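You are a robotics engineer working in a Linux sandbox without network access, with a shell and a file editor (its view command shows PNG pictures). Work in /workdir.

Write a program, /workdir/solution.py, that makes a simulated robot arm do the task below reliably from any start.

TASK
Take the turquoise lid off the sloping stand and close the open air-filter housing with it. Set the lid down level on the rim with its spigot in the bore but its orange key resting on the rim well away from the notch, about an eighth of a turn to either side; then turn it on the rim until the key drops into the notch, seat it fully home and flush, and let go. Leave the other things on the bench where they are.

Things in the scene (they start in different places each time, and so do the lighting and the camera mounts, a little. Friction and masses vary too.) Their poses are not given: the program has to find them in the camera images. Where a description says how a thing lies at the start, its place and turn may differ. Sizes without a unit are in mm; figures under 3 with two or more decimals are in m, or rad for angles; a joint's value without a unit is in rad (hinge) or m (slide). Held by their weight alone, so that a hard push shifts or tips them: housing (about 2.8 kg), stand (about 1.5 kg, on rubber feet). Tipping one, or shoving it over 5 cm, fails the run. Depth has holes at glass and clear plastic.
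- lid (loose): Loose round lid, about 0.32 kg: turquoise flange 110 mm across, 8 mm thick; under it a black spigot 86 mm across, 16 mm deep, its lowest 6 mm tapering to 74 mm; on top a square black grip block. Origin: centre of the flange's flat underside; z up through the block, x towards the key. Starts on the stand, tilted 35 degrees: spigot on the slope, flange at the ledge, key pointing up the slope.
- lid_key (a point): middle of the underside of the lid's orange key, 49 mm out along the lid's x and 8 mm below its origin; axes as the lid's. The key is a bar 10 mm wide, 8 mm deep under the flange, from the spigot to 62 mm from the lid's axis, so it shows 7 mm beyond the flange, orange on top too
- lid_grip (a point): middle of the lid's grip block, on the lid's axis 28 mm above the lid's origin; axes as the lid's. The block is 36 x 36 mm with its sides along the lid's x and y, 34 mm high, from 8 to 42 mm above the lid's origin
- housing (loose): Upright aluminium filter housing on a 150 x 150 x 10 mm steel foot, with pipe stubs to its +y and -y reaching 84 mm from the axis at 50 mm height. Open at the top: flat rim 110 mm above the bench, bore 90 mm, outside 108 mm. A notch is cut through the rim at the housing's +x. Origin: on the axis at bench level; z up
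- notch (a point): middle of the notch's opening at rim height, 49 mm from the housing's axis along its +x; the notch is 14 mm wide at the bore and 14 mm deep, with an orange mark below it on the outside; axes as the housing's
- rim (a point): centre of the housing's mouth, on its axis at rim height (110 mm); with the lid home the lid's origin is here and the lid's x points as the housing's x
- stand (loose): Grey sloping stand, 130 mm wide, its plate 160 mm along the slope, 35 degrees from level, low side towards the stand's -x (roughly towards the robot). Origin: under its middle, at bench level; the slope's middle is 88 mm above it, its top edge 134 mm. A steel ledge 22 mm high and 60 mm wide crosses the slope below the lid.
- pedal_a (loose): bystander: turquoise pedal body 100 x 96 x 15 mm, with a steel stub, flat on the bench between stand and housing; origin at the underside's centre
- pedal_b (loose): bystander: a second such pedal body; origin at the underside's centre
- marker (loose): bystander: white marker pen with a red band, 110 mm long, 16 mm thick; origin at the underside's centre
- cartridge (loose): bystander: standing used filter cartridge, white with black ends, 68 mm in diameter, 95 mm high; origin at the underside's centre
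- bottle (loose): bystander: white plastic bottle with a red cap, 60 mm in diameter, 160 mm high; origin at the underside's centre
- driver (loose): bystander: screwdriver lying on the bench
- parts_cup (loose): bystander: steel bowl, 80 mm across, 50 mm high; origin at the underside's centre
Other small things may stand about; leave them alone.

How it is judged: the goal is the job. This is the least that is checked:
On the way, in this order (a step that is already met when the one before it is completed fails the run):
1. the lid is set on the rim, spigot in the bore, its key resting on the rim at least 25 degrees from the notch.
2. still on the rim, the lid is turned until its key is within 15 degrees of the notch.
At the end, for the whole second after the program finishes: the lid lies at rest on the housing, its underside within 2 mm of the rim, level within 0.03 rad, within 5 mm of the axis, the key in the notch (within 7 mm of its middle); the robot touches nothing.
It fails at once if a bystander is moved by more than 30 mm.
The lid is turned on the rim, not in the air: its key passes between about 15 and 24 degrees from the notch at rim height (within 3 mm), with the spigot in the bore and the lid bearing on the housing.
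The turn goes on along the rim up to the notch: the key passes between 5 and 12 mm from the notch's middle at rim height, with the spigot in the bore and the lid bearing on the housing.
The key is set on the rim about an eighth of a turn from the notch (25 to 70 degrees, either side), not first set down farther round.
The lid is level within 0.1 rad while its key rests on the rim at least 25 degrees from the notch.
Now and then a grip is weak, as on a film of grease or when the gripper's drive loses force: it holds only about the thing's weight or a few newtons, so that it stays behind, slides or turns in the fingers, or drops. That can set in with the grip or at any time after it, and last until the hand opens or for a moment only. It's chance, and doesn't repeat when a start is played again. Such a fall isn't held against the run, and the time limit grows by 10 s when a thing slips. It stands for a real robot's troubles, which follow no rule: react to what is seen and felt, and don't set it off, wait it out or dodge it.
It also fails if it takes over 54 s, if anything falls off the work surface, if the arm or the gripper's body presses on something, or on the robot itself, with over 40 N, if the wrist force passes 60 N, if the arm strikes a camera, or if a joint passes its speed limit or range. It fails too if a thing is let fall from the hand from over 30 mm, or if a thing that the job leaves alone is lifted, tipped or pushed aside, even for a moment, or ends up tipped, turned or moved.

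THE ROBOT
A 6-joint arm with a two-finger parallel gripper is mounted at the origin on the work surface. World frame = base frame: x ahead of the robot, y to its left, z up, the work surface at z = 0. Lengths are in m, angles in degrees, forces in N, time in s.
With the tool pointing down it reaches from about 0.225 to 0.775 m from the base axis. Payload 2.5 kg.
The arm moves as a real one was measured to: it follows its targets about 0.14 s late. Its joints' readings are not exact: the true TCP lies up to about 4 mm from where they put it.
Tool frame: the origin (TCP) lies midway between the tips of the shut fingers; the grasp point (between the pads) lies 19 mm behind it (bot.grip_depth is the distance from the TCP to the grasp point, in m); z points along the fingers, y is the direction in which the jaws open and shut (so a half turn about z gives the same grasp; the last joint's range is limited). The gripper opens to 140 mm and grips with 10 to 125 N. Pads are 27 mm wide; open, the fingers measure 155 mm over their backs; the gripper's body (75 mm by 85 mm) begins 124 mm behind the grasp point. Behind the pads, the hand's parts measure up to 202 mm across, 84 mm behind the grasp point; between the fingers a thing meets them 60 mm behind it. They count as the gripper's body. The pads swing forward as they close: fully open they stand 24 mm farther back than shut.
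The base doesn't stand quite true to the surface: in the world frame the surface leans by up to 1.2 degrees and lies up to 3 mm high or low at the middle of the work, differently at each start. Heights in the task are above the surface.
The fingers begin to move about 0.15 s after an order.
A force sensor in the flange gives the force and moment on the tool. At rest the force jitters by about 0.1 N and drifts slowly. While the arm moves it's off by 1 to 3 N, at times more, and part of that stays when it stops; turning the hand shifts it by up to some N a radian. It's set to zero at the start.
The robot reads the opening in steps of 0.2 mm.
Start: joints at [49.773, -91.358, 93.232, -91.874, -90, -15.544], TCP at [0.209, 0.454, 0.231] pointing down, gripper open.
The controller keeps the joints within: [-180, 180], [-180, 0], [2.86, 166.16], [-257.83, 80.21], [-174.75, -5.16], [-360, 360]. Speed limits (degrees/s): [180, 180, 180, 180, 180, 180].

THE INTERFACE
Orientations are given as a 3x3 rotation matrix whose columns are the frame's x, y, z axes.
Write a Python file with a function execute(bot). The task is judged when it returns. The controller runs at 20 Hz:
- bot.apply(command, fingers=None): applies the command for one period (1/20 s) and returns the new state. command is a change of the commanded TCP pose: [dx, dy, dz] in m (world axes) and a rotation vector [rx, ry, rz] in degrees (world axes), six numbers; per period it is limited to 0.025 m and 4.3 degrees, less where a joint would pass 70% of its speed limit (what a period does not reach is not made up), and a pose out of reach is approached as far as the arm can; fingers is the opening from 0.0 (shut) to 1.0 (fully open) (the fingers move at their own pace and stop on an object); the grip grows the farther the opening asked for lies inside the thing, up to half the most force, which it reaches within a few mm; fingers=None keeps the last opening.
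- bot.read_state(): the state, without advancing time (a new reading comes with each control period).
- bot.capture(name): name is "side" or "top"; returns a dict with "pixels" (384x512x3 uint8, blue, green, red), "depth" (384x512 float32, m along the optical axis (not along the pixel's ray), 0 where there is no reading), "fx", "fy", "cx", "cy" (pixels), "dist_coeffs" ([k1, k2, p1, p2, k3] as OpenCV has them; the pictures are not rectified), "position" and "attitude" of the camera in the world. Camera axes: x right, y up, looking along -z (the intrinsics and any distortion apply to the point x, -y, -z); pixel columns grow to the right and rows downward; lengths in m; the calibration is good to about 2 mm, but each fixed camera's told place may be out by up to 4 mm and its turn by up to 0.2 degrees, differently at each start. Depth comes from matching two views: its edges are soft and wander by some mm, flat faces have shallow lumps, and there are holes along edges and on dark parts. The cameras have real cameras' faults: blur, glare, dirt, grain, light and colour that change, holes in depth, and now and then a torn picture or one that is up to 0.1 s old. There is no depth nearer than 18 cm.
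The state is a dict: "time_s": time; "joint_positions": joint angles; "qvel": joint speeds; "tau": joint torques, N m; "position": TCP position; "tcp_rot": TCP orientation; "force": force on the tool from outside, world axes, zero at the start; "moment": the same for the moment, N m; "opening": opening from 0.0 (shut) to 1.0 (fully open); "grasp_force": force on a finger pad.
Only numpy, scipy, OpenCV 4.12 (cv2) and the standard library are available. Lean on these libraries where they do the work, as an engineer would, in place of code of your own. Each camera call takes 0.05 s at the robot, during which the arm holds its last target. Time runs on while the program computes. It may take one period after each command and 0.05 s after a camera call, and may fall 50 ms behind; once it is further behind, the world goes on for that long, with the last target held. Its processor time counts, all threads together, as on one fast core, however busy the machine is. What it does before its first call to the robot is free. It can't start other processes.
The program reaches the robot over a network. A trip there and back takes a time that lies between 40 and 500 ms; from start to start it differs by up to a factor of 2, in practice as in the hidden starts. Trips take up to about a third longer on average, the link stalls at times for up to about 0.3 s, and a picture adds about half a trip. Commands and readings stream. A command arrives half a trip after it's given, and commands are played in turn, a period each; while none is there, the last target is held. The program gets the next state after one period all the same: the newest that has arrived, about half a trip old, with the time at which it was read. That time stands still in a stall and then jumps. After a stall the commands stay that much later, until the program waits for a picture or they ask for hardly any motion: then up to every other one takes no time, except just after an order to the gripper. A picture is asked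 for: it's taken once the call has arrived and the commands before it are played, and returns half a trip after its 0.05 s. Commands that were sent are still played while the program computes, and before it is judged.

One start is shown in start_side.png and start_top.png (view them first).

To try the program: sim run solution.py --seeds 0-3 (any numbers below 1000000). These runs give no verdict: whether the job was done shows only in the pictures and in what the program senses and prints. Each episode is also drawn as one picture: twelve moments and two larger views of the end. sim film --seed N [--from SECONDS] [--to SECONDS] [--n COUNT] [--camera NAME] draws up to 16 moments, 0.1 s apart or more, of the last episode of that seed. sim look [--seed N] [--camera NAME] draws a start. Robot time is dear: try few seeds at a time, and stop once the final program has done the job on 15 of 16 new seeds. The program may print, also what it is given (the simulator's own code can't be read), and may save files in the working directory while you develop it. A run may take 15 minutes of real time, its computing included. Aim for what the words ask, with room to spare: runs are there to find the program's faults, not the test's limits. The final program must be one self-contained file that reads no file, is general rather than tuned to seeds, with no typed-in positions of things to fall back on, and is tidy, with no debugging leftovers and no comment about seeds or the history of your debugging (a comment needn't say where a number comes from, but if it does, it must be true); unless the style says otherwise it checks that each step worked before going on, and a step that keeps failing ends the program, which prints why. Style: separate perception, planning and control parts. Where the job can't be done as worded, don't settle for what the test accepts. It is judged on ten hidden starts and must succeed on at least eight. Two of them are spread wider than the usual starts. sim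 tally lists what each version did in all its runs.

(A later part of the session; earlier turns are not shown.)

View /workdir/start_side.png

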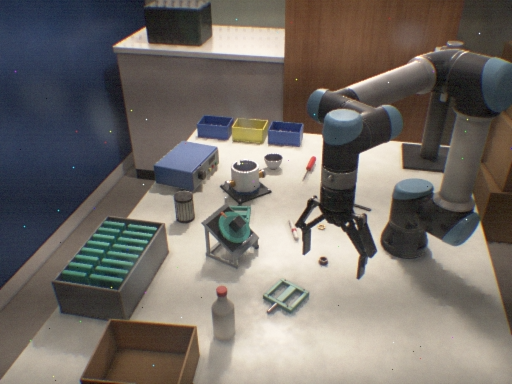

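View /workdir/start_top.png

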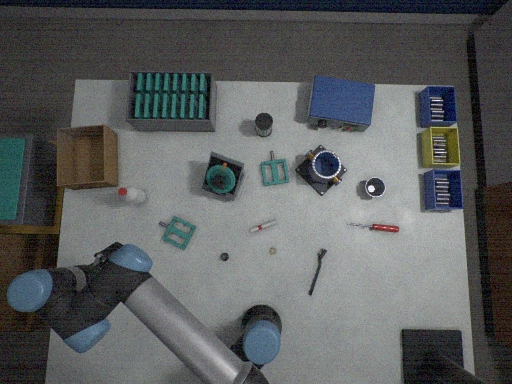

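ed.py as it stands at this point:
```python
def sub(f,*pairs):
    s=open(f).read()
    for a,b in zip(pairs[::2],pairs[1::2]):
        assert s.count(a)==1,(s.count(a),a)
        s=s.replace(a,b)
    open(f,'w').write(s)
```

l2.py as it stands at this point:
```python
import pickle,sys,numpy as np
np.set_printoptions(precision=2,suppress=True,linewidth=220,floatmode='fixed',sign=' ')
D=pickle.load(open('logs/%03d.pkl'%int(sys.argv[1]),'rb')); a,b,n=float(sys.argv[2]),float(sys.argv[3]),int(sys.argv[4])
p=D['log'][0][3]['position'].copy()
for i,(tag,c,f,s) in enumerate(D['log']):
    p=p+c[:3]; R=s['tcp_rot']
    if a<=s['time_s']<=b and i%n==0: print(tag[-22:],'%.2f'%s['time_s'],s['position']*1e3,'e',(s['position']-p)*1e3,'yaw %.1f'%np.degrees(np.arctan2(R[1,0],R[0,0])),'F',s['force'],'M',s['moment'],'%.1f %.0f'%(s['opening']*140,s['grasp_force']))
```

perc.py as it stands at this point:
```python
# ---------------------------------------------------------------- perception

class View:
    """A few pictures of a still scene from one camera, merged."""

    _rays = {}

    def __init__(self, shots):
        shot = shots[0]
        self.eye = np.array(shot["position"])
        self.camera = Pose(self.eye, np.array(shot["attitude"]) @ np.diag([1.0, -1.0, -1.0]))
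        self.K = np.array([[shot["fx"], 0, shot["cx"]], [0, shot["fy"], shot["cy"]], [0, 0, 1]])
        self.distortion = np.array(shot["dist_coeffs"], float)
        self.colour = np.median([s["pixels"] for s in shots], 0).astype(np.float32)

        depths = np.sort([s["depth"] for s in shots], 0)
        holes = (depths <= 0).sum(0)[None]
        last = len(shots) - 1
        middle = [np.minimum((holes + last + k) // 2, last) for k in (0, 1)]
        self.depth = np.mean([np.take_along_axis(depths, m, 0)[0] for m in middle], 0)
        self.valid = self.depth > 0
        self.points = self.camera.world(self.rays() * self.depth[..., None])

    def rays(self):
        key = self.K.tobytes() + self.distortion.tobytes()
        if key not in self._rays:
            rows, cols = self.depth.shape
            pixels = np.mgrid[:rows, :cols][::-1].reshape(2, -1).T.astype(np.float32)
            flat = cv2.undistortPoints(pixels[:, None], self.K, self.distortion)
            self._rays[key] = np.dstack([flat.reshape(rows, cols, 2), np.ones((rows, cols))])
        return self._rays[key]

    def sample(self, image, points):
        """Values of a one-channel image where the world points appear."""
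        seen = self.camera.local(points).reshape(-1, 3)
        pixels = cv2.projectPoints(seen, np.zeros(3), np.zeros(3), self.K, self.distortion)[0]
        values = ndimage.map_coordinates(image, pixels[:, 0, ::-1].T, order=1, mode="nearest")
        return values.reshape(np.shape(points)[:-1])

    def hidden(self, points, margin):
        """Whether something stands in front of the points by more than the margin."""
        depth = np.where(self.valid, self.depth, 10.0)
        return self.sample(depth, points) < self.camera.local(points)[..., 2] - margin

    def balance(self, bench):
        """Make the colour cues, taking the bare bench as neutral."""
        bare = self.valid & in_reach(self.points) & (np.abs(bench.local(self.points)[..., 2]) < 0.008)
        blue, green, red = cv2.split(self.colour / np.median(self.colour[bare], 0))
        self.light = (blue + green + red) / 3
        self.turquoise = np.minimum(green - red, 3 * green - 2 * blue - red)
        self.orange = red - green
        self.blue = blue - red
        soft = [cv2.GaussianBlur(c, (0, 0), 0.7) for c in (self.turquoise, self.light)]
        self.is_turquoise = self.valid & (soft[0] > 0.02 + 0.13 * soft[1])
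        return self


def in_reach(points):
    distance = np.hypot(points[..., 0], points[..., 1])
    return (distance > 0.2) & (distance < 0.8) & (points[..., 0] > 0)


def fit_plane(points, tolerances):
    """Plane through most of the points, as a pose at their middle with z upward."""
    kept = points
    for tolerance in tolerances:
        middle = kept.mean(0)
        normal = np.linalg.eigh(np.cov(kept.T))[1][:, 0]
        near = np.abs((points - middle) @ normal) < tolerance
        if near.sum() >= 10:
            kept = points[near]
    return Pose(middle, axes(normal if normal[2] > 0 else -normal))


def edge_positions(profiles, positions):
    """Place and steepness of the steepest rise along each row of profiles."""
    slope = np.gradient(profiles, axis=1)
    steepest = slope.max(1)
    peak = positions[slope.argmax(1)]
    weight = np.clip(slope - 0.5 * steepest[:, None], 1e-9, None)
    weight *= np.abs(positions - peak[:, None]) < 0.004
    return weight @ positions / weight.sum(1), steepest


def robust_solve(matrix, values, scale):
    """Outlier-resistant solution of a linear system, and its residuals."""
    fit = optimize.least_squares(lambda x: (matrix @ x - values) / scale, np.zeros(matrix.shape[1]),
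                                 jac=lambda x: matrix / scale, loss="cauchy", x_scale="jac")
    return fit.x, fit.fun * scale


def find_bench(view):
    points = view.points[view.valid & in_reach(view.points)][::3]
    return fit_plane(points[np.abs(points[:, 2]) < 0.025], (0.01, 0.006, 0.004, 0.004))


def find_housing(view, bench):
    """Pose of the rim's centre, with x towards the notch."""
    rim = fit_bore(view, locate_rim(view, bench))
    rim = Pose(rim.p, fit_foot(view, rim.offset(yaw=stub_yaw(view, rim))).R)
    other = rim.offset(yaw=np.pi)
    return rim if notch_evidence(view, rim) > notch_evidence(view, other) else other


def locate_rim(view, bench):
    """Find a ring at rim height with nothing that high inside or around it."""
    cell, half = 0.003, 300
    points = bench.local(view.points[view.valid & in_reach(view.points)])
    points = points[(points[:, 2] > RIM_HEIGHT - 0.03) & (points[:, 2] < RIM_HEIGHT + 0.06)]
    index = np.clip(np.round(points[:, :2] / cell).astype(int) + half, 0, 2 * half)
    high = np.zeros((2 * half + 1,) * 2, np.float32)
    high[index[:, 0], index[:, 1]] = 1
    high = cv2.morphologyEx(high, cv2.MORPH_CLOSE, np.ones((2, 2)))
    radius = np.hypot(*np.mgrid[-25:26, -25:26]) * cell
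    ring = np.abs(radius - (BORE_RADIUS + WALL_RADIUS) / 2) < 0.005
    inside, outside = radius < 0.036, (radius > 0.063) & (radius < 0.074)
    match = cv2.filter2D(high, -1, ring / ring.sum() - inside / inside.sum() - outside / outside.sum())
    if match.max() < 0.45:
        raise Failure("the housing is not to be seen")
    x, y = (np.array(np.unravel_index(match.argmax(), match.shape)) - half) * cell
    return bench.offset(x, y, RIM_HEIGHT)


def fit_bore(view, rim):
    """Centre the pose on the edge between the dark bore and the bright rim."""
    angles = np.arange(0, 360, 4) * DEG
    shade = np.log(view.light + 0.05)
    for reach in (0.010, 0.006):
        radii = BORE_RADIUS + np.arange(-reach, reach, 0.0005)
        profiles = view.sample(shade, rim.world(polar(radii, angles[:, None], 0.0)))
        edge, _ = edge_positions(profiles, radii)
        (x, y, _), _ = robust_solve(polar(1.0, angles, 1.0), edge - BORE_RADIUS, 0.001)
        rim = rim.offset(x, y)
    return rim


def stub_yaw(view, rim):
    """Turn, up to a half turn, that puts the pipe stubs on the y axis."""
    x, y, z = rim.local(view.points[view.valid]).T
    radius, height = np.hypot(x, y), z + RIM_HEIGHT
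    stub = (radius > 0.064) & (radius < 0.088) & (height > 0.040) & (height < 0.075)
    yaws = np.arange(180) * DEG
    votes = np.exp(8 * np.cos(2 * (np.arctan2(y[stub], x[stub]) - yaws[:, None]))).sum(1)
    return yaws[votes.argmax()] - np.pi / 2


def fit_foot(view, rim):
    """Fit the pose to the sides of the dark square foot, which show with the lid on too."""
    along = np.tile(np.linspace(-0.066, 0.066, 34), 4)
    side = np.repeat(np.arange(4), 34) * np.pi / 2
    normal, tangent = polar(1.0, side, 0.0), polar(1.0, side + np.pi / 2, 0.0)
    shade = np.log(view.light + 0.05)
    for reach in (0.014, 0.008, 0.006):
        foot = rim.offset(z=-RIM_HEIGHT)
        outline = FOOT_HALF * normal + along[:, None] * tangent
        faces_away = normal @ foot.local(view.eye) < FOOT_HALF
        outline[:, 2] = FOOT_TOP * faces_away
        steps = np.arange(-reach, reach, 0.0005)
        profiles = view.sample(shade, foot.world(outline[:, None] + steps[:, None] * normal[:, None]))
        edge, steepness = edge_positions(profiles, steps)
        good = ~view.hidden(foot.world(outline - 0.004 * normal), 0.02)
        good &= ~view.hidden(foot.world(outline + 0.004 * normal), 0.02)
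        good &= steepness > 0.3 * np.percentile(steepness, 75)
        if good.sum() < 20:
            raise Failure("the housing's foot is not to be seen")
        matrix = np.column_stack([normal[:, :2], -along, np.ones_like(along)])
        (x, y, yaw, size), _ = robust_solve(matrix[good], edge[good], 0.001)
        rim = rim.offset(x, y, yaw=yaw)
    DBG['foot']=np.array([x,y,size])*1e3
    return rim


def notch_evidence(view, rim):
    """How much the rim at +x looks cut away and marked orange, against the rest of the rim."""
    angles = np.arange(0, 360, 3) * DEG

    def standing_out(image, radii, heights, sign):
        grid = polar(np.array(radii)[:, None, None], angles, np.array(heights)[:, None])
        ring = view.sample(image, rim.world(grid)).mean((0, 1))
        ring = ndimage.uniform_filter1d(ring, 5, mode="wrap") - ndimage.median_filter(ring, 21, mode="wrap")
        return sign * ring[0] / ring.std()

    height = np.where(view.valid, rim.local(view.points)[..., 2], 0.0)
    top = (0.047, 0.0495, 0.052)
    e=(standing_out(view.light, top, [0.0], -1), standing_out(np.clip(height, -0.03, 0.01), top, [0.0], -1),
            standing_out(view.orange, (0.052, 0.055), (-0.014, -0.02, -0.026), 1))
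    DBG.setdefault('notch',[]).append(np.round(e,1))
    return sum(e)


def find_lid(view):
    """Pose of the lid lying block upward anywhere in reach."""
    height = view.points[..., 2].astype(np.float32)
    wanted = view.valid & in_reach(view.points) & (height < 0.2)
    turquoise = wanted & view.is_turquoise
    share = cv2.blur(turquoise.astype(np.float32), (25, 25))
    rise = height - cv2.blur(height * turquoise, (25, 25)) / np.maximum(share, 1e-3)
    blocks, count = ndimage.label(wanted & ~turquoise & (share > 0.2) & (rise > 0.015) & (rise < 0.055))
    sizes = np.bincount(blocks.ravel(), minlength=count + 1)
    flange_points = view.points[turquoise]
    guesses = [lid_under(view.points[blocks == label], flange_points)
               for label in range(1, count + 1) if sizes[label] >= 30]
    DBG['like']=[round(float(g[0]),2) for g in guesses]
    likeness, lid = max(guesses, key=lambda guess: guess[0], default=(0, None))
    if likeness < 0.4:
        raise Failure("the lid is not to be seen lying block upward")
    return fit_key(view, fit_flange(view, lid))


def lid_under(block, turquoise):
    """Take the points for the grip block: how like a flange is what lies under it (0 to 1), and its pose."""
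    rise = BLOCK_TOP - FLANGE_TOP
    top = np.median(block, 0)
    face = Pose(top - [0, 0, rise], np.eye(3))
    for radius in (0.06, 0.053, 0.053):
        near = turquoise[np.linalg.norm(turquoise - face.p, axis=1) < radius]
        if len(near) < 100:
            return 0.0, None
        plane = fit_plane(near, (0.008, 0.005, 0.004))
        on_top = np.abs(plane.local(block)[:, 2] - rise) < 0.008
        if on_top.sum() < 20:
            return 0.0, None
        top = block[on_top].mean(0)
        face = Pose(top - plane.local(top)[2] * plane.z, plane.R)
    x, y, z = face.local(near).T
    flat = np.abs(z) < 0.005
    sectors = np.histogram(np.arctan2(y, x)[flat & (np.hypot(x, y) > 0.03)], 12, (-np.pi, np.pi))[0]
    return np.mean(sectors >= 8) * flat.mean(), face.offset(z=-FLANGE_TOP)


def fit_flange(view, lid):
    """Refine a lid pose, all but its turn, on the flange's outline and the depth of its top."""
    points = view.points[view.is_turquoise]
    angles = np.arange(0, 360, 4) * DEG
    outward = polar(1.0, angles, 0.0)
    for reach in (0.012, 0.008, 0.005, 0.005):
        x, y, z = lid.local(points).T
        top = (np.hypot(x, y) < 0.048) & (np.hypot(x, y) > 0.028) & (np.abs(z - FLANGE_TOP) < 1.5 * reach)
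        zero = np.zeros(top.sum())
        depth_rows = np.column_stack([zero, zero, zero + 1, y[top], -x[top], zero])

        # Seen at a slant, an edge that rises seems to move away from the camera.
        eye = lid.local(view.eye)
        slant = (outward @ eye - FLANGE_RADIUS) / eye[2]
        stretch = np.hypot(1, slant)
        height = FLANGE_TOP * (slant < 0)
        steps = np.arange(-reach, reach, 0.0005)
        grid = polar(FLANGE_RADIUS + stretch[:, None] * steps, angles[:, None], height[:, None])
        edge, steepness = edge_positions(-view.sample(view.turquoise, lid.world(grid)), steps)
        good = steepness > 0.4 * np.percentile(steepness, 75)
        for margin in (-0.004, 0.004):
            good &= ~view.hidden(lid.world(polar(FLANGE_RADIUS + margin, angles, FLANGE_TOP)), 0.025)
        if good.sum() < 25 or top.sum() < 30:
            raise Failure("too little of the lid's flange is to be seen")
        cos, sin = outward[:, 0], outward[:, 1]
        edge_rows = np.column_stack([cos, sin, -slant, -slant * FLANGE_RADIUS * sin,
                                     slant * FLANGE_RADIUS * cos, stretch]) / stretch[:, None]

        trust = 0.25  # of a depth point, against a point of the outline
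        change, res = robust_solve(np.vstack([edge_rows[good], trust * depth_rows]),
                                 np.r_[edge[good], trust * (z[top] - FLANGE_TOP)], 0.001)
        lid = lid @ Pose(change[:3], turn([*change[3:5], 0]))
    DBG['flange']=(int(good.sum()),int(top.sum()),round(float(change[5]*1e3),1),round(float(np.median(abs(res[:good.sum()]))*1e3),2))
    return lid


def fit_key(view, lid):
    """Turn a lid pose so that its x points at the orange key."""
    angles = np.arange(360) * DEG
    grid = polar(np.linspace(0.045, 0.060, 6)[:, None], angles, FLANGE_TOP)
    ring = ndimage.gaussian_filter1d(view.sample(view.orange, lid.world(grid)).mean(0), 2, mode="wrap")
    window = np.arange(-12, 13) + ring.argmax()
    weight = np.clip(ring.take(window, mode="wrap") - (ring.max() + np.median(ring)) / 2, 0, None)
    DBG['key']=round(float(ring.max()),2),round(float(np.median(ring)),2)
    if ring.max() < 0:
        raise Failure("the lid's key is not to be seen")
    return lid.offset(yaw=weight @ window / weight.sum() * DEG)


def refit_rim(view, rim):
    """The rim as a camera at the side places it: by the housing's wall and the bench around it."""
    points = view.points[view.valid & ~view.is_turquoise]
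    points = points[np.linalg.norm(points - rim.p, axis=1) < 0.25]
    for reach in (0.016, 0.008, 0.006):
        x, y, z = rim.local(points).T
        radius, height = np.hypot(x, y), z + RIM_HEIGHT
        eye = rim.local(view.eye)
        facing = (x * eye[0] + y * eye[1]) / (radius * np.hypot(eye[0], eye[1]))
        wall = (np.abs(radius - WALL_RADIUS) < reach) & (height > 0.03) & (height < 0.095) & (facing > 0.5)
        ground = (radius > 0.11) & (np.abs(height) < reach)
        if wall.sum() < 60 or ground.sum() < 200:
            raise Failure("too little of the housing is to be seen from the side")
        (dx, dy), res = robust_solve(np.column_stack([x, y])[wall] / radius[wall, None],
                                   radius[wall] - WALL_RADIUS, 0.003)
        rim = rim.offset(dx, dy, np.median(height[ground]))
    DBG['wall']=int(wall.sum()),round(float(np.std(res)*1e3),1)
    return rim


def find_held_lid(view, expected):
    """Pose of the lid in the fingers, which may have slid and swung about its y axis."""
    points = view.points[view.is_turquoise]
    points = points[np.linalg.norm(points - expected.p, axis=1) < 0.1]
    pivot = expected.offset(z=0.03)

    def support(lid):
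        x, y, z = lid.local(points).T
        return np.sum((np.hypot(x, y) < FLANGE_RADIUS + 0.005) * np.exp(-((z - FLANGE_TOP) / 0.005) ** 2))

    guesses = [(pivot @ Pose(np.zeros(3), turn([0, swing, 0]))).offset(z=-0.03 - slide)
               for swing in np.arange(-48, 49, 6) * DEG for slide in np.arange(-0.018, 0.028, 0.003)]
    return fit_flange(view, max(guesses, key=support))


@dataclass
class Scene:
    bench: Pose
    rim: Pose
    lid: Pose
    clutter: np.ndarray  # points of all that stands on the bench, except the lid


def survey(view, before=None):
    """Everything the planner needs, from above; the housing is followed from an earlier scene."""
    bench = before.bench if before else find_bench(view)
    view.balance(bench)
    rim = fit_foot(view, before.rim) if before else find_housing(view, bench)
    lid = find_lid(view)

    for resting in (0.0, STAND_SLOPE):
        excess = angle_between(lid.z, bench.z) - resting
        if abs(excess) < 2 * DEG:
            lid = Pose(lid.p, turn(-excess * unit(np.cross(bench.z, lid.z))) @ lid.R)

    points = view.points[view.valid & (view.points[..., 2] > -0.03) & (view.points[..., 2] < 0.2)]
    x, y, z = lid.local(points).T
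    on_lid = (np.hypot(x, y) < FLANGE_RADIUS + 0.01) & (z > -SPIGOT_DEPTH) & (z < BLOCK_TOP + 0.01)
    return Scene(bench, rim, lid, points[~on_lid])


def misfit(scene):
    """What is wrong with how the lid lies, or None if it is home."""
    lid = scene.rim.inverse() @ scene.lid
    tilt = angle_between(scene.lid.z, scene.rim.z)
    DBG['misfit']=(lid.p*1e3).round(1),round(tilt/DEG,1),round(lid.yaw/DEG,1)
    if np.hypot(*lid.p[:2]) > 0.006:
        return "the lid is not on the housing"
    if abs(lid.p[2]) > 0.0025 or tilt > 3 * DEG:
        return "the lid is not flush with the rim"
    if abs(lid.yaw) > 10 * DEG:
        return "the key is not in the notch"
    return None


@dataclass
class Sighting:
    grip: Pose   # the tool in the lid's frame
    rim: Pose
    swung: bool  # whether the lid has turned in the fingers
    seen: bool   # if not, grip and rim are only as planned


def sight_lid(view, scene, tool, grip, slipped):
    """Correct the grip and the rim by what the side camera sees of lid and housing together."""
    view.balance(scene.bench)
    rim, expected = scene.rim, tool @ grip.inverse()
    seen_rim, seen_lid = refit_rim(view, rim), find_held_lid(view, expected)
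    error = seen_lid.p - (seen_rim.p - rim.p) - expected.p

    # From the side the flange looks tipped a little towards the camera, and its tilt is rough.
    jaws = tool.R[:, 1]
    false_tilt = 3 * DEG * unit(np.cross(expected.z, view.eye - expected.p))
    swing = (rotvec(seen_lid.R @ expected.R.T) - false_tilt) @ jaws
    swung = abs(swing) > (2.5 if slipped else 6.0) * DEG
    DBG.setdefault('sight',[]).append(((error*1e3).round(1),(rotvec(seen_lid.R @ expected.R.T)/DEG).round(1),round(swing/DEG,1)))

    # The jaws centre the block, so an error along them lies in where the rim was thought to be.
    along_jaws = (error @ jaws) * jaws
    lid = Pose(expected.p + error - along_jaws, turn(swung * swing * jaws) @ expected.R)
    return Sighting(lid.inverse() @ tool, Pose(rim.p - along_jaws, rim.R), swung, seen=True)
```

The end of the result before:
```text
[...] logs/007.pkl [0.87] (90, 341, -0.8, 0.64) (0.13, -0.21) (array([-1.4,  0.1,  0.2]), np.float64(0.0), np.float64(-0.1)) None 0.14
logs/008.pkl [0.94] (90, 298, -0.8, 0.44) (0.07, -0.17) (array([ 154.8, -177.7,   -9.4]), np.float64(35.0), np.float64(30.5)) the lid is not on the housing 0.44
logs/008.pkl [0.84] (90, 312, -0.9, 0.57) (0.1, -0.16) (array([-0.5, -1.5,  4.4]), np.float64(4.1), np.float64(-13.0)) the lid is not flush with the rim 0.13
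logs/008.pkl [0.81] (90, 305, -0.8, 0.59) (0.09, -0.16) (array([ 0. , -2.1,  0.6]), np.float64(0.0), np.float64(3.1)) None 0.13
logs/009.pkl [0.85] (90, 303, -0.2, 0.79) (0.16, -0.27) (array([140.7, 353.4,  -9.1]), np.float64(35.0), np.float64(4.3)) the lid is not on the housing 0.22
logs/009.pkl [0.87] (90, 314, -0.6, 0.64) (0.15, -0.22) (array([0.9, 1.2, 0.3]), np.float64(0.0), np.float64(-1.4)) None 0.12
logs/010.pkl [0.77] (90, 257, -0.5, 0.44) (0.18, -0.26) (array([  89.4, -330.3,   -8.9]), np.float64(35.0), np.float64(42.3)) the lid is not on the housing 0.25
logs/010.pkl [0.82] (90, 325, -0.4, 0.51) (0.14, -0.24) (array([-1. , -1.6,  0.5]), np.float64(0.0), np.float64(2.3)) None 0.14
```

```bash
cd /workdir; python3 - <<'E'
from ed import sub
sub('perc.py',"if ring.max() < 0:","if ring.max() < np.median(ring) + 0.1:")
E
cat head.py perc.py ctl.py wrap.py > dev.py; sim run dev.py --seeds 5,12-18 | grep -v 'drawn\|printed\|room'
```

```text
seed 5: ran (45.66 s, 0.64 s of it while the program computed)
  peaks (forces smoothed over 0.04 s; joint_speed as a share of its limit): {'wrist_N': 9.21, 'joint_speed': 0.36}
    At 20.4 s: the key meets the rim too early; taking the lid up again.
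    The lid is home and flush.
    log 14
      sight [(array([-4.1,  2.3,  0.6]), array([-5.6, -1. , -0. ]), 2.5), (array([-2.4,  1.1, -0.1]), array([-5.2, -1.8, -0. ]), 2.5)]
      land [(16.7, 15.2, array([-2.1,  1.3]), array([ 29., -43.]), array([1.1, 0.3, 7.8])), (33.3, 9.0, array([-1.5,  1. ]), array([ 19., -36.]), array([1.7, 0.1, 8.3]))]
      drop [(37.8, -4.3, -3.1)]
      seat [(40.0, 7.2, array([-2.4,  0.1]), -1.8, array([-3.8,  1.2, 12. ]))]
      misfit (array([-0.3,  1.4,  0.3]), 0.0, -2.6)
seed 12: ran (28.35 s, 0.59 s of it while the program computed)
  peaks (forces smoothed over 0.04 s; joint_speed as a share of its limit): {'wrist_N': 11.18, 'joint_speed': 0.49}
    The lid is home and flush.
    log 12
      sight [(array([-0.5,  5. , -1.2]), array([-2.5, -1.2, -0. ]), 0.6)]
      land [(16.8, 8.6, array([-0.7,  0. ]), array([15., 44.]), array([-2.1, -0. , 12. ]))]
      drop [(20.6, 5.8, 4.9)]
      seat [(23.0, 7.4, array([-0.9,  0.2]), 3.3, array([-2.6,  1.5, 13.8]))]
      misfit (array([-0.7, -2.2, -0.2]), 0.0, 3.4)
seed 13: ran (30.14 s, 0.59 s of it while the program computed)
  peaks (forces smoothed over 0.04 s; joint_speed as a share of its limit): {'wrist_N': 11.88, 'joint_speed': 0.49}
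    The lid is home and flush.
    log 13
      sight [(array([1.6, 3.2, 0.1]), array([-2.5,  0.1,  0. ]), -0.6)]
      land [(17.2, 7.6, array([-0.4, -0.1]), array([19., 21.]), array([-2.3, -0.5, 12.3]))]
      drop [(22.1, 3.2, 1.9)]
      seat [(24.8, 7.5, array([-0.5, -0.1]), 0.7, array([-2.1,  1.9, 14.3]))]
      misfit (array([-1.5,  0.5,  0.7]), 0.0, 0.1)
seed 14: ran (27.93 s, 0.51 s of it while the program computed)
  peaks (forces smoothed over 0.04 s; joint_speed as a share of its limit): {'wrist_N': 12.67, 'joint_speed': 0.47}
    The lid is home and flush.
    log 11
      sight [(array([-0.7,  5.4, -0.7]), array([-3.1, -1.4, -0. ]), 0.6)]
      land [(15.3, 9.1, array([0. , 0.7]), array([ 38., -22.]), array([-0.5,  1. , 10. ]))]
      drop [(19.5, -5.1, -4.1)]
      seat [(22.4, 7.6, array([0.1, 0.5]), -2.6, array([-1.6,  1.1, 12.1]))]
      misfit (array([-0.4,  1.8,  0.1]), 0.0, -2.2)
seed 15: ran (31.1 s, 0.35 s of it while the program computed)
  peaks (forces smoothed over 0.04 s; joint_speed as a share of its limit): {'wrist_N': 16.05, 'joint_speed': 0.56}
    The lid is home and flush.
    log 16
      sight [(array([-4.7,  0.5, -2.1]), array([-3.8,  1.6,  0. ]), -2.6)]
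      land [(18.2, 10.4, array([-0.9, -1.2]), array([44., 41.]), array([0.7, 1.1, 8.4]))]
      drop [(22.0, 6.2, 5.1)]
      seat [(25.3, 8.0, array([-1. , -0.9]), 3.7, array([-4. , -1.2, 10.7]))]
      misfit (array([ 1.2, -2.1,  0.4]), 0.0, 2.9)
seed 16: ran (28.8 s, 0.47 s of it while the program computed)
  peaks (forces smoothed over 0.04 s; joint_speed as a share of its limit): {'wrist_N': 14.48, 'joint_speed': 0.45}
    The lid is home and flush.
    log 15
      sight [(array([ 1.5, -0.8, -2.9]), array([-4.3,  0.3, -0. ]), -1.4)]
      land [(17.6, 6.9, array([-0.7, -0.1]), array([31., 31.]), array([-1.8, -0. , 14.5]))]
      drop [(21.2, 6.8, 5.7)]
      seat [(23.4, 6.1, array([-1.3,  2. ]), 4.3, array([-3.5,  0.9, 17.7]))]
      misfit (array([-0.8, -0.9,  0.8]), 0.0, 2.7)
seed 17: ran (31.56 s, 0.29 s of it while the program computed)
  peaks (forces smoothed over 0.04 s; joint_speed as a share of its limit): {'wrist_N': 19.18, 'joint_speed': 0.62}
    The lid is home and flush.
    log 17
      sight [(array([-2.3,  7.3, -4.2]), array([-2.,  2.,  0.]), -2.1)]
      land [(19.1, 8.3, array([-0.4, -0.4]), array([34., 47.]), array([-1.4, -1.2, 10.4]))]
      drop [(23.1, 5.2, 4.1)]
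      seat [(25.6, 7.7, array([-1.6,  0.1]), 2.7, array([-2.1, -0.1, 12.1]))]
      misfit (array([ 0.1, -1.8,  0.3]), 0.0, 2.4)
seed 18: ran (42.63 s, 0.62 s of it while the program computed)
  peaks (forces smoothed over 0.04 s; joint_speed as a share of its limit): {'wrist_N': 12.5, 'joint_speed': 0.47}
    The grip is not firm; gripping again.
    The grip is not firm; gripping again.
    At 12.9 s: the block cannot be gripped firmly; taking the lid up again.
    The lid is home and flush.
    log 18
      sight [(array([ 2.3,  0.6, -2.9]), array([-2.5, -1.6, -0.1]), 1.1)]
      land [(30.0, 7.6, array([-0.8, -1.9]), array([21., 33.]), array([-1.1, -0.2, 11.1]))]
      drop [(34.5, 3.5, 2.3)]
      seat [(36.8, 7.4, array([-0.8, -1.9]), 1.0, array([-1. ,  0.3, 13.2]))]
      misfit (array([-0.3, -0.8,  0.2]), 0.0, 2.0)
8 run
```

```bash
cd /workdir; python3 l2.py 14 13.5 17.6 3;python3 l2.py 14 30.5 33.4 4; echo; python3 l2.py 18 5.5 11 2; sim film --seed 5 --from 6 --to 21 --n 8 --camera side
```

```text
land/set_down/follow 13.61 [ 590.25 -258.78  149.68] e [-0.21  0.00  7.95] yaw -64.6 F [ 3.01 -2.83 -2.89] M [-0.22 -0.19 -0.17] 33.3 65
land/set_down/follow 13.74 [ 590.27 -258.71  144.65] e [-0.18  0.03  5.98] yaw -64.6 F [ 3.25 -3.74 -3.32] M [-0.25 -0.19 -0.18] 33.3 65
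set_down/follow/settle 13.91 [ 590.22 -258.59  139.61] e [-0.23  0.14  1.01] yaw -64.6 F [ 3.10 -3.23 -3.14] M [-0.23 -0.20 -0.18] 33.3 65
set_down/follow/settle 14.04 [ 590.23 -258.58  138.38] e [-0.22  0.15 -0.22] yaw -64.6 F [ 2.88 -3.33 -2.94] M [-0.21 -0.20 -0.17] 33.3 65
land/set_down/wait 14.21 [ 590.26 -258.59  138.20] e [-0.20  0.14 -0.40] yaw -64.6 F [ 2.88 -3.10 -2.47] M [-0.21 -0.20 -0.18] 33.3 65
land/set_down/sink 14.36 [ 590.26 -258.59  138.19] e [-0.19  0.14 -0.17] yaw -64.6 F [ 2.89 -3.20 -2.28] M [-0.21 -0.20 -0.17] 33.3 65
land/set_down/sink 14.50 [ 590.27 -258.60  138.13] e [-0.18  0.12  0.52] yaw -64.6 F [ 2.86 -3.19 -2.81] M [-0.21 -0.20 -0.17] 33.3 65
land/set_down/sink 14.65 [ 590.27 -258.58  137.57] e [-0.18  0.13  0.56] yaw -64.6 F [ 3.31 -2.99 -2.91] M [-0.20 -0.19 -0.17] 33.3 65
land/set_down/sink 14.81 [ 590.26 -258.56  136.87] e [-0.19  0.13  0.56] yaw -64.6 F [ 2.32 -3.16 -2.46] M [-0.16 -0.15 -0.17] 33.3 65
land/set_down/sink 14.96 [ 590.29 -258.47  136.38] e [-0.16  0.20  0.63] yaw -64.6 F [ 1.58 -1.14  0.97] M [ 0.32  0.20 -0.17] 33.3 65
land/set_down/sink 15.09 [ 590.33 -258.35  136.06] e [ 0.00  0.15  0.72] yaw -64.6 F [-0.03  0.25  3.71] M [ 0.79  0.59 -0.18] 33.3 65
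land/set_down/sink 15.26 [ 590.32 -258.18  135.77] e [ 0.29 -0.03  0.69] yaw -64.6 F [-0.84  1.00  5.81] M [ 1.07  0.79 -0.17] 33.3 65
land/set_down/sink 15.40 [ 590.01 -257.83  135.07] e [ 0.09  0.18  0.08] yaw -64.6 F [ 1.98 -1.07 -3.16] M [ 0.59  0.13 -0.16] 33.3 65
land/set_down/sink 15.55 [ 589.80 -257.69  134.61] e [-0.03  0.14  0.37] yaw -64.6 F [ 2.67 -1.55 -2.94] M [ 0.32 -0.08 -0.17] 33.3 65
land/set_down/sink 15.70 [ 589.71 -257.60  134.27] e [-0.11  0.17  0.66] yaw -64.6 F [ 2.16 -1.93 -1.71] M [ 0.28  0.02 -0.17] 33.3 65
land/set_down/sink 15.86 [ 589.73 -257.50  133.95] e [-0.03  0.17  0.72] yaw -64.6 F [ 0.82 -0.12  3.30] M [ 0.66  0.55 -0.21] 33.3 65
land/set_down/sink 16.00 [ 589.74 -257.44  133.77] e [ 0.20 -0.08  0.74] yaw -64.6 F [-0.81  0.60  6.40] M [ 0.86  0.89 -0.23] 33.3 65
land/set_down/sink 16.16 [ 589.69 -257.35  133.66] e [ 0.49 -0.38  0.75] yaw -64.6 F [-0.29 -0.01  7.01] M [ 0.59  0.74 -0.24] 33.3 66
land/set_down/sink 16.31 [ 589.58 -257.22  133.57] e [ 0.63 -0.52  0.74] yaw -64.6 F [ 1.96 -1.85  5.67] M [-0.04  0.03 -0.20] 33.3 66
land/set_down/sink 16.46 [ 589.46 -257.08  133.50] e [ 0.54 -0.43  0.76] yaw -64.6 F [ 3.59 -3.08  4.63] M [-0.54 -0.57 -0.17] 33.3 65
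land/set_down/sink 16.61 [ 589.39 -257.00  133.44] e [ 0.46 -0.35  0.77] yaw -64.6 F [ 3.91 -4.11  4.86] M [-0.69 -0.74 -0.16] 33.3 65
land/let_go 16.76 [ 589.38 -256.99  133.41] e [ 0.45 -0.32 -0.43] yaw -64.6 F [ 3.89 -3.56  5.40] M [-0.67 -0.69 -0.17] 33.3 65
land/let_go/wait 16.90 [ 589.33 -256.97  133.50] e [ 0.40 -0.30 -0.34] yaw -64.6 F [ 4.04 -4.04  3.76] M [-0.75 -0.75 -0.15] 33.3 65
land/let_go/release 17.06 [ 589.07 -256.84  133.86] e [ 0.14 -0.17  0.02] yaw -64.6 F [ 3.57 -3.94  0.27] M [-0.63 -0.48 -0.16] 33.3 65
land/let_go/release 17.21 [ 589.03 -256.81  133.91] e [ 0.10 -0.14  0.07] yaw -64.6 F [ 3.51 -3.78 -0.01] M [-0.61 -0.48 -0.17] 33.3 65
land/let_go/release 17.34 [ 588.97 -256.77  133.85] e [ 0.04 -0.09  0.01] yaw -64.6 F [ 3.02 -3.13 -2.04] M [-0.26 -0.19 -0.17] 35.7 9
land/let_go/release 17.51 [ 588.93 -256.68  133.83] e [-0.00 -0.01 -0.01] yaw -64.6 F [ 3.36 -3.46  0.08] M [-0.24 -0.19 -0.17] 51.2 0
land/set_down/sink 30.54 [ 589.31 -257.70  135.69] e [-0.19  0.12  0.78] yaw -64.7 F [ 3.59 -2.60 -3.04] M [-0.19 -0.21 -0.17] 33.7 62
land/set_down/sink 30.83 [ 589.31 -257.68  134.67] e [-0.19  0.13  0.52] yaw -64.7 F [ 3.10 -2.84 -3.10] M [-0.21 -0.20 -0.17] 33.7 62
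land/set_down/sink 31.03 [ 589.31 -257.67  133.96] e [-0.19  0.12  0.56] yaw -64.7 F [ 3.62 -3.04 -3.11] M [-0.21 -0.20 -0.19] 33.7 62
land/set_down/sink 31.23 [ 589.31 -257.66  133.16] e [-0.20  0.13  0.57] yaw -64.7 F [ 2.83 -3.19 -3.34] M [-0.22 -0.19 -0.16] 33.7 62
land/set_down/sink 31.43 [ 589.30 -257.64  132.34] e [-0.20  0.13  0.55] yaw -64.7 F [ 3.03 -2.70 -3.48] M [-0.21 -0.18 -0.16] 33.7 62
land/set_down/sink 31.63 [ 589.30 -257.63  131.55] e [-0.20  0.13  0.59] yaw -64.7 F [ 2.62 -2.89 -3.44] M [-0.24 -0.18 -0.17] 33.7 62
land/set_down/sink 31.82 [ 589.32 -257.59  130.80] e [-0.18  0.15  0.58] yaw -64.7 F [ 2.66 -2.50 -1.73] M [-0.05 -0.11 -0.17] 33.7 62
land/set_down/sink 32.03 [ 589.30 -257.35  130.03] e [-0.19  0.35  0.49] yaw -64.7 F [ 2.17 -1.81 -2.91] M [ 0.45  0.06 -0.17] 33.7 62
land/set_down/sink 32.23 [ 589.24 -257.24  129.19] e [-0.21  0.37  0.60] yaw -64.6 F [ 2.44 -0.89 -2.60] M [ 0.52  0.07 -0.17] 33.7 62
land/set_down/sink 32.43 [ 589.24 -257.15  128.51] e [-0.16  0.30  0.72] yaw -64.6 F [ 0.81 -0.09  1.28] M [ 0.80  0.52 -0.20] 33.7 62
land/set_down/sink 32.63 [ 589.28 -257.06  128.23] e [ 0.15  0.00  0.69] yaw -64.6 F [-1.38  1.38  6.92] M [ 1.12  1.14 -0.24] 33.7 63
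land/set_down/sink 32.83 [ 589.20 -256.93  128.09] e [ 0.56 -0.43  0.73] yaw -64.6 F [-0.17 -0.18  7.06] M [ 0.60  0.76 -0.24] 33.7 63
land/set_down/sink 33.03 [ 589.03 -256.75  127.98] e [ 0.62 -0.51  0.75] yaw -64.7 F [ 2.51 -2.97  5.32] M [-0.31 -0.28 -0.17] 33.7 63
land/set_down/sink 33.23 [ 588.89 -256.60  127.90] e [ 0.48 -0.36  0.76] yaw -64.7 F [ 4.03 -3.72  4.85] M [-0.70 -0.73 -0.16] 33.7 63

grasp/follow/settle 5.58 [ 568.66  169.39  115.56] e [-0.56  0.11  0.68] yaw -18.2 F [ 3.60  0.20  0.52] M [ 0.31  1.06 -0.10] 62.1 0
grasp/follow/settle 5.67 [ 569.03  169.30  115.04] e [-0.19  0.02  0.16] yaw -18.2 F [ 2.86  0.61  0.62] M [ 0.32  1.06 -0.10] 62.1 0
grasp 5.78 [ 569.19  169.28  114.90] e [-0.04 -0.01  0.02] yaw -18.2 F [ 3.13  0.25  0.57] M [ 0.31  1.06 -0.10] 62.1 0
grasp 5.87 [ 569.22  169.26  114.88] e [-0.01 -0.02  0.01] yaw -18.2 F [ 3.23  0.97  0.51] M [ 0.31  1.05 -0.09] 62.1 0
grasp 5.97 [ 569.22  169.28  114.87] e [-0.00  0.00 -0.01] yaw -18.2 F [ 2.98  0.53  0.31] M [ 0.30  1.06 -0.09] 62.1 0
grasp 6.05 [ 569.22  169.29  114.88] e [-0.00  0.01  0.00] yaw -18.2 F [ 3.30  0.69  0.31] M [ 0.31  1.06 -0.11] 54.6 0
grasp 6.17 [ 569.23  169.28  114.88] e [ 0.00 -0.00 -0.00] yaw -18.2 F [ 3.37  0.52  0.46] M [ 0.30  1.06 -0.10] 51.2 0
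grasp 6.27 [ 569.22  169.28  114.87] e [-0.01  0.00 -0.00] yaw -18.2 F [ 3.20  0.58  0.53] M [ 0.31  1.06 -0.09] 49.4 0
grasp 6.38 [ 569.23  169.28  114.88] e [ 0.00  0.00  0.00] yaw -18.2 F [ 3.32  0.70  0.21] M [ 0.31  1.06 -0.09] 47.1 0
grasp 6.48 [ 569.23  169.28  114.87] e [ 0.00  0.00 -0.00] yaw -18.2 F [ 3.29  0.52  0.50] M [ 0.31  1.06 -0.09] 45.1 0
grasp 6.58 [ 569.23  169.28  114.88] e [ 0.00 -0.00 -0.00] yaw -18.2 F [ 2.94  0.69  0.38] M [ 0.31  1.06 -0.10] 43.0 0
grasp 6.68 [ 569.22  169.28  114.87] e [-0.00 -0.00 -0.01] yaw -18.2 F [ 3.10  0.43  0.32] M [ 0.31  1.07 -0.10] 41.1 0
grasp 6.78 [ 569.23  169.28  114.88] e [ 0.00 -0.00 -0.00] yaw -18.2 F [ 3.21  0.47  0.64] M [ 0.31  1.06 -0.09] 39.1 0
grasp 6.88 [ 569.21  169.19  114.88] e [-0.01 -0.09 -0.00] yaw -18.2 F [ 2.58  0.12  0.83] M [ 0.15  1.12 -0.21] 37.0 0
grasp 6.98 [ 569.23  169.19  115.04] e [ 0.00 -0.09  0.16] yaw -18.2 F [-2.48  0.89  5.48] M [-0.15  1.91 -0.55] 35.7 17
grasp 7.08 [ 569.22  169.23  115.21] e [-0.01 -0.05  0.33] yaw -18.2 F [-5.30  0.73  8.26] M [-0.25  2.26 -0.69] 34.6 42
grasp/wait 7.18 [ 569.22  169.30  115.24] e [ 0.00  0.02  0.36] yaw -18.2 F [-1.48  1.40  4.96] M [ 0.03  1.59 -0.39] 33.8 62
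grasp/wait 7.28 [ 569.21  169.22  115.01] e [-0.01 -0.06  0.13] yaw -18.2 F [ 1.81  0.33  1.88] M [ 0.01  1.22 -0.31] 35.3 17
grasp/release 7.38 [ 569.22  169.19  114.94] e [-0.00 -0.09  0.06] yaw -18.2 F [ 2.17  0.24  1.88] M [ 0.04  1.19 -0.28] 35.5 15
grasp/release 7.47 [ 569.23  169.19  114.94] e [ 0.01 -0.09  0.07] yaw -18.2 F [ 2.06  0.36  2.02] M [ 0.04  1.19 -0.28] 35.5 15
grasp/release 7.58 [ 569.23  169.19  114.94] e [ 0.01 -0.09  0.07] yaw -18.2 F [ 2.42  0.12  2.16] M [ 0.03  1.19 -0.28] 35.5 15
grasp/release 7.67 [ 569.23  169.19  114.95] e [ 0.01 -0.09  0.07] yaw -18.2 F [ 2.00  0.00  2.13] M [ 0.04  1.18 -0.29] 35.5 15
grasp/release 7.78 [ 569.22  169.26  114.85] e [-0.01 -0.02 -0.02] yaw -18.2 F [ 2.82  0.44  0.69] M [ 0.33  1.06 -0.09] 39.8 0
grasp/release 7.88 [ 569.23  169.28  114.88] e [ 0.00 -0.00 -0.00] yaw -18.2 F [ 3.37  0.26  0.95] M [ 0.31  1.06 -0.09] 50.1 0
grasp/release 7.97 [ 569.23  169.28  114.88] e [ 0.00 -0.00  0.01] yaw -18.2 F [ 3.23  0.06  0.88] M [ 0.32  1.06 -0.09] 60.4 0
grasp 8.06 [ 569.23  169.28  114.88] e [ 0.00 -0.00 -0.00] yaw -18.2 F [ 2.98  0.27  0.93] M [ 0.33  1.07 -0.08] 62.1 0
grasp 8.18 [ 569.23  169.28  114.88] e [ 0.00 -0.00 -0.00] yaw -18.2 F [ 3.20  0.51  0.89] M [ 0.32  1.06 -0.10] 62.1 0
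grasp 8.28 [ 569.22  169.28  114.88] e [-0.00 -0.00 -0.00] yaw -18.2 F [ 3.14  0.57  1.05] M [ 0.33  1.06 -0.09] 56.3 0
grasp 8.38 [ 569.23  169.28  114.87] e [ 0.00  0.00 -0.00] yaw -18.2 F [ 3.15  0.36  0.81] M [ 0.32  1.06 -0.09] 52.2 0
grasp 8.48 [ 569.23  169.28  114.88] e [ 0.00 -0.00  0.01] yaw -18.2 F [ 3.07  0.14  0.99] M [ 0.31  1.06 -0.09] 50.1 0
grasp 8.57 [ 569.22  169.28  114.88] e [-0.00 -0.00 -0.00] yaw -18.2 F [ 3.02  0.28  0.93] M [ 0.32  1.06 -0.09] 48.2 0
grasp 8.68 [ 569.23  169.28  114.87] e [ 0.00  0.00 -0.00] yaw -18.2 F [ 3.55  0.46  1.03] M [ 0.32  1.06 -0.09] 46.2 0
grasp 8.78 [ 569.22  169.28  114.88] e [-0.00 -0.00 -0.00] yaw -18.2 F [ 3.02  0.28  0.48] M [ 0.31  1.06 -0.09] 44.1 0
grasp 8.87 [ 569.22  169.29  114.88] e [ 0.00  0.00  0.00] yaw -18.2 F [ 2.95  0.31  0.56] M [ 0.32  1.06 -0.09] 42.3 0
grasp 8.97 [ 569.23  169.28  114.88] e [ 0.00 -0.00 -0.00] yaw -18.2 F [ 3.11  0.14  0.89] M [ 0.32  1.07 -0.09] 40.4 0
grasp 9.08 [ 569.23  169.28  114.88] e [ 0.00  0.00  0.00] yaw -18.2 F [ 3.20  0.05  1.33] M [ 0.32  1.06 -0.08] 38.1 0
grasp 9.18 [ 569.23  169.31  114.88] e [ 0.01  0.03  0.01] yaw -18.2 F [ 2.23  0.97  1.63] M [ 0.39  1.10 -0.06] 36.3 3
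grasp 9.28 [ 569.22  169.36  115.07] e [-0.00  0.08  0.19] yaw -18.2 F [-2.46  1.78  5.92] M [ 0.20  1.90 -0.41] 35.0 27
grasp/wait 9.38 [ 569.20  169.40  115.18] e [-0.03  0.12  0.30] yaw -18.2 F [-5.87  2.07  8.42] M [ 0.12  2.28 -0.53] 34.0 55
grasp/wait 9.47 [ 569.23  169.33  115.19] e [ 0.01  0.05  0.31] yaw -18.2 F [ 0.63 -0.49  2.98] M [-0.31  1.50 -0.63] 34.4 45
grasp/wait 9.58 [ 569.21  169.17  114.95] e [-0.01 -0.11  0.07] yaw -18.2 F [ 2.80 -0.29  1.64] M [ 0.03  1.13 -0.30] 35.7 8
grasp/release 9.68 [ 569.23  169.17  114.91] e [ 0.01 -0.11  0.04] yaw -18.2 F [ 2.98 -0.41  1.58] M [ 0.05  1.13 -0.30] 35.7 8
grasp/release 9.78 [ 569.23  169.17  114.92] e [ 0.01 -0.11  0.04] yaw -18.2 F [ 2.62 -0.17  1.41] M [ 0.06  1.12 -0.29] 35.7 8
grasp/release 9.88 [ 569.23  169.17  114.92] e [ 0.01 -0.11  0.04] yaw -18.2 F [ 3.02 -0.05  1.70] M [ 0.05  1.14 -0.30] 35.7 8
grasp/release 9.97 [ 569.22  169.19  114.88] e [ 0.00 -0.09  0.01] yaw -18.2 F [ 4.44  0.84  0.63] M [ 0.44  0.90  0.00] 36.3 1
grasp/release 10.07 [ 569.22  169.27  114.87] e [-0.00 -0.01 -0.01] yaw -18.2 F [ 2.97  0.07  1.23] M [ 0.32  1.06 -0.10] 44.9 0
grasp/release 10.18 [ 569.22  169.28  114.87] e [ 0.00 -0.00 -0.00] yaw -18.2 F [ 3.29 -0.02  1.10] M [ 0.32  1.07 -0.09] 55.9 0
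follow 10.28 [ 569.23  169.28  114.88] e [ 0.48 -0.13 -0.69] yaw -18.2 F [ 3.22  0.63  1.07] M [ 0.33  1.06 -0.10] 61.9 0
follow 10.38 [ 569.23  169.28  114.88] e [ 4.10 -1.09 -5.86] yaw -18.2 F [ 3.39  0.24  1.03] M [ 0.33  1.06 -0.10] 62.1 0
follow 10.47 [ 568.82  169.38  115.26] e [  9.86  -2.63 -14.31] yaw -18.2 F [ 3.90  0.45 -0.16] M [ 0.31  1.04 -0.11] 62.1 0
follow 10.57 [ 566.55  169.90  118.33] e [ 14.48  -3.93 -21.11] yaw -18.2 F [ 3.87  0.35 -0.15] M [ 0.29  1.06 -0.10] 62.1 0
follow 10.68 [ 561.85  171.17  125.13] e [ 15.37  -4.15 -23.18] yaw -18.2 F [ 3.91  0.64  0.13] M [ 0.29  1.05 -0.12] 62.1 0
follow 10.78 [ 555.20  173.03  134.98] e [ 11.36  -2.99 -23.62] yaw -18.2 F [ 4.20  0.36  0.03] M [ 0.30  1.05 -0.12] 62.1 0
follow 10.88 [ 549.80  174.51  143.41] e [  6.04  -1.53 -26.51] yaw -18.2 F [ 3.92  0.13  0.82] M [ 0.32  1.08 -0.11] 62.1 0
follow 10.97 [ 545.82  175.59  153.12] e [  2.06  -0.45 -29.60] yaw -18.2 F [ 3.25  0.29 -1.11] M [ 0.29  1.09 -0.11] 62.1 0
picture: /workdir/pics/part_0_5.png
```

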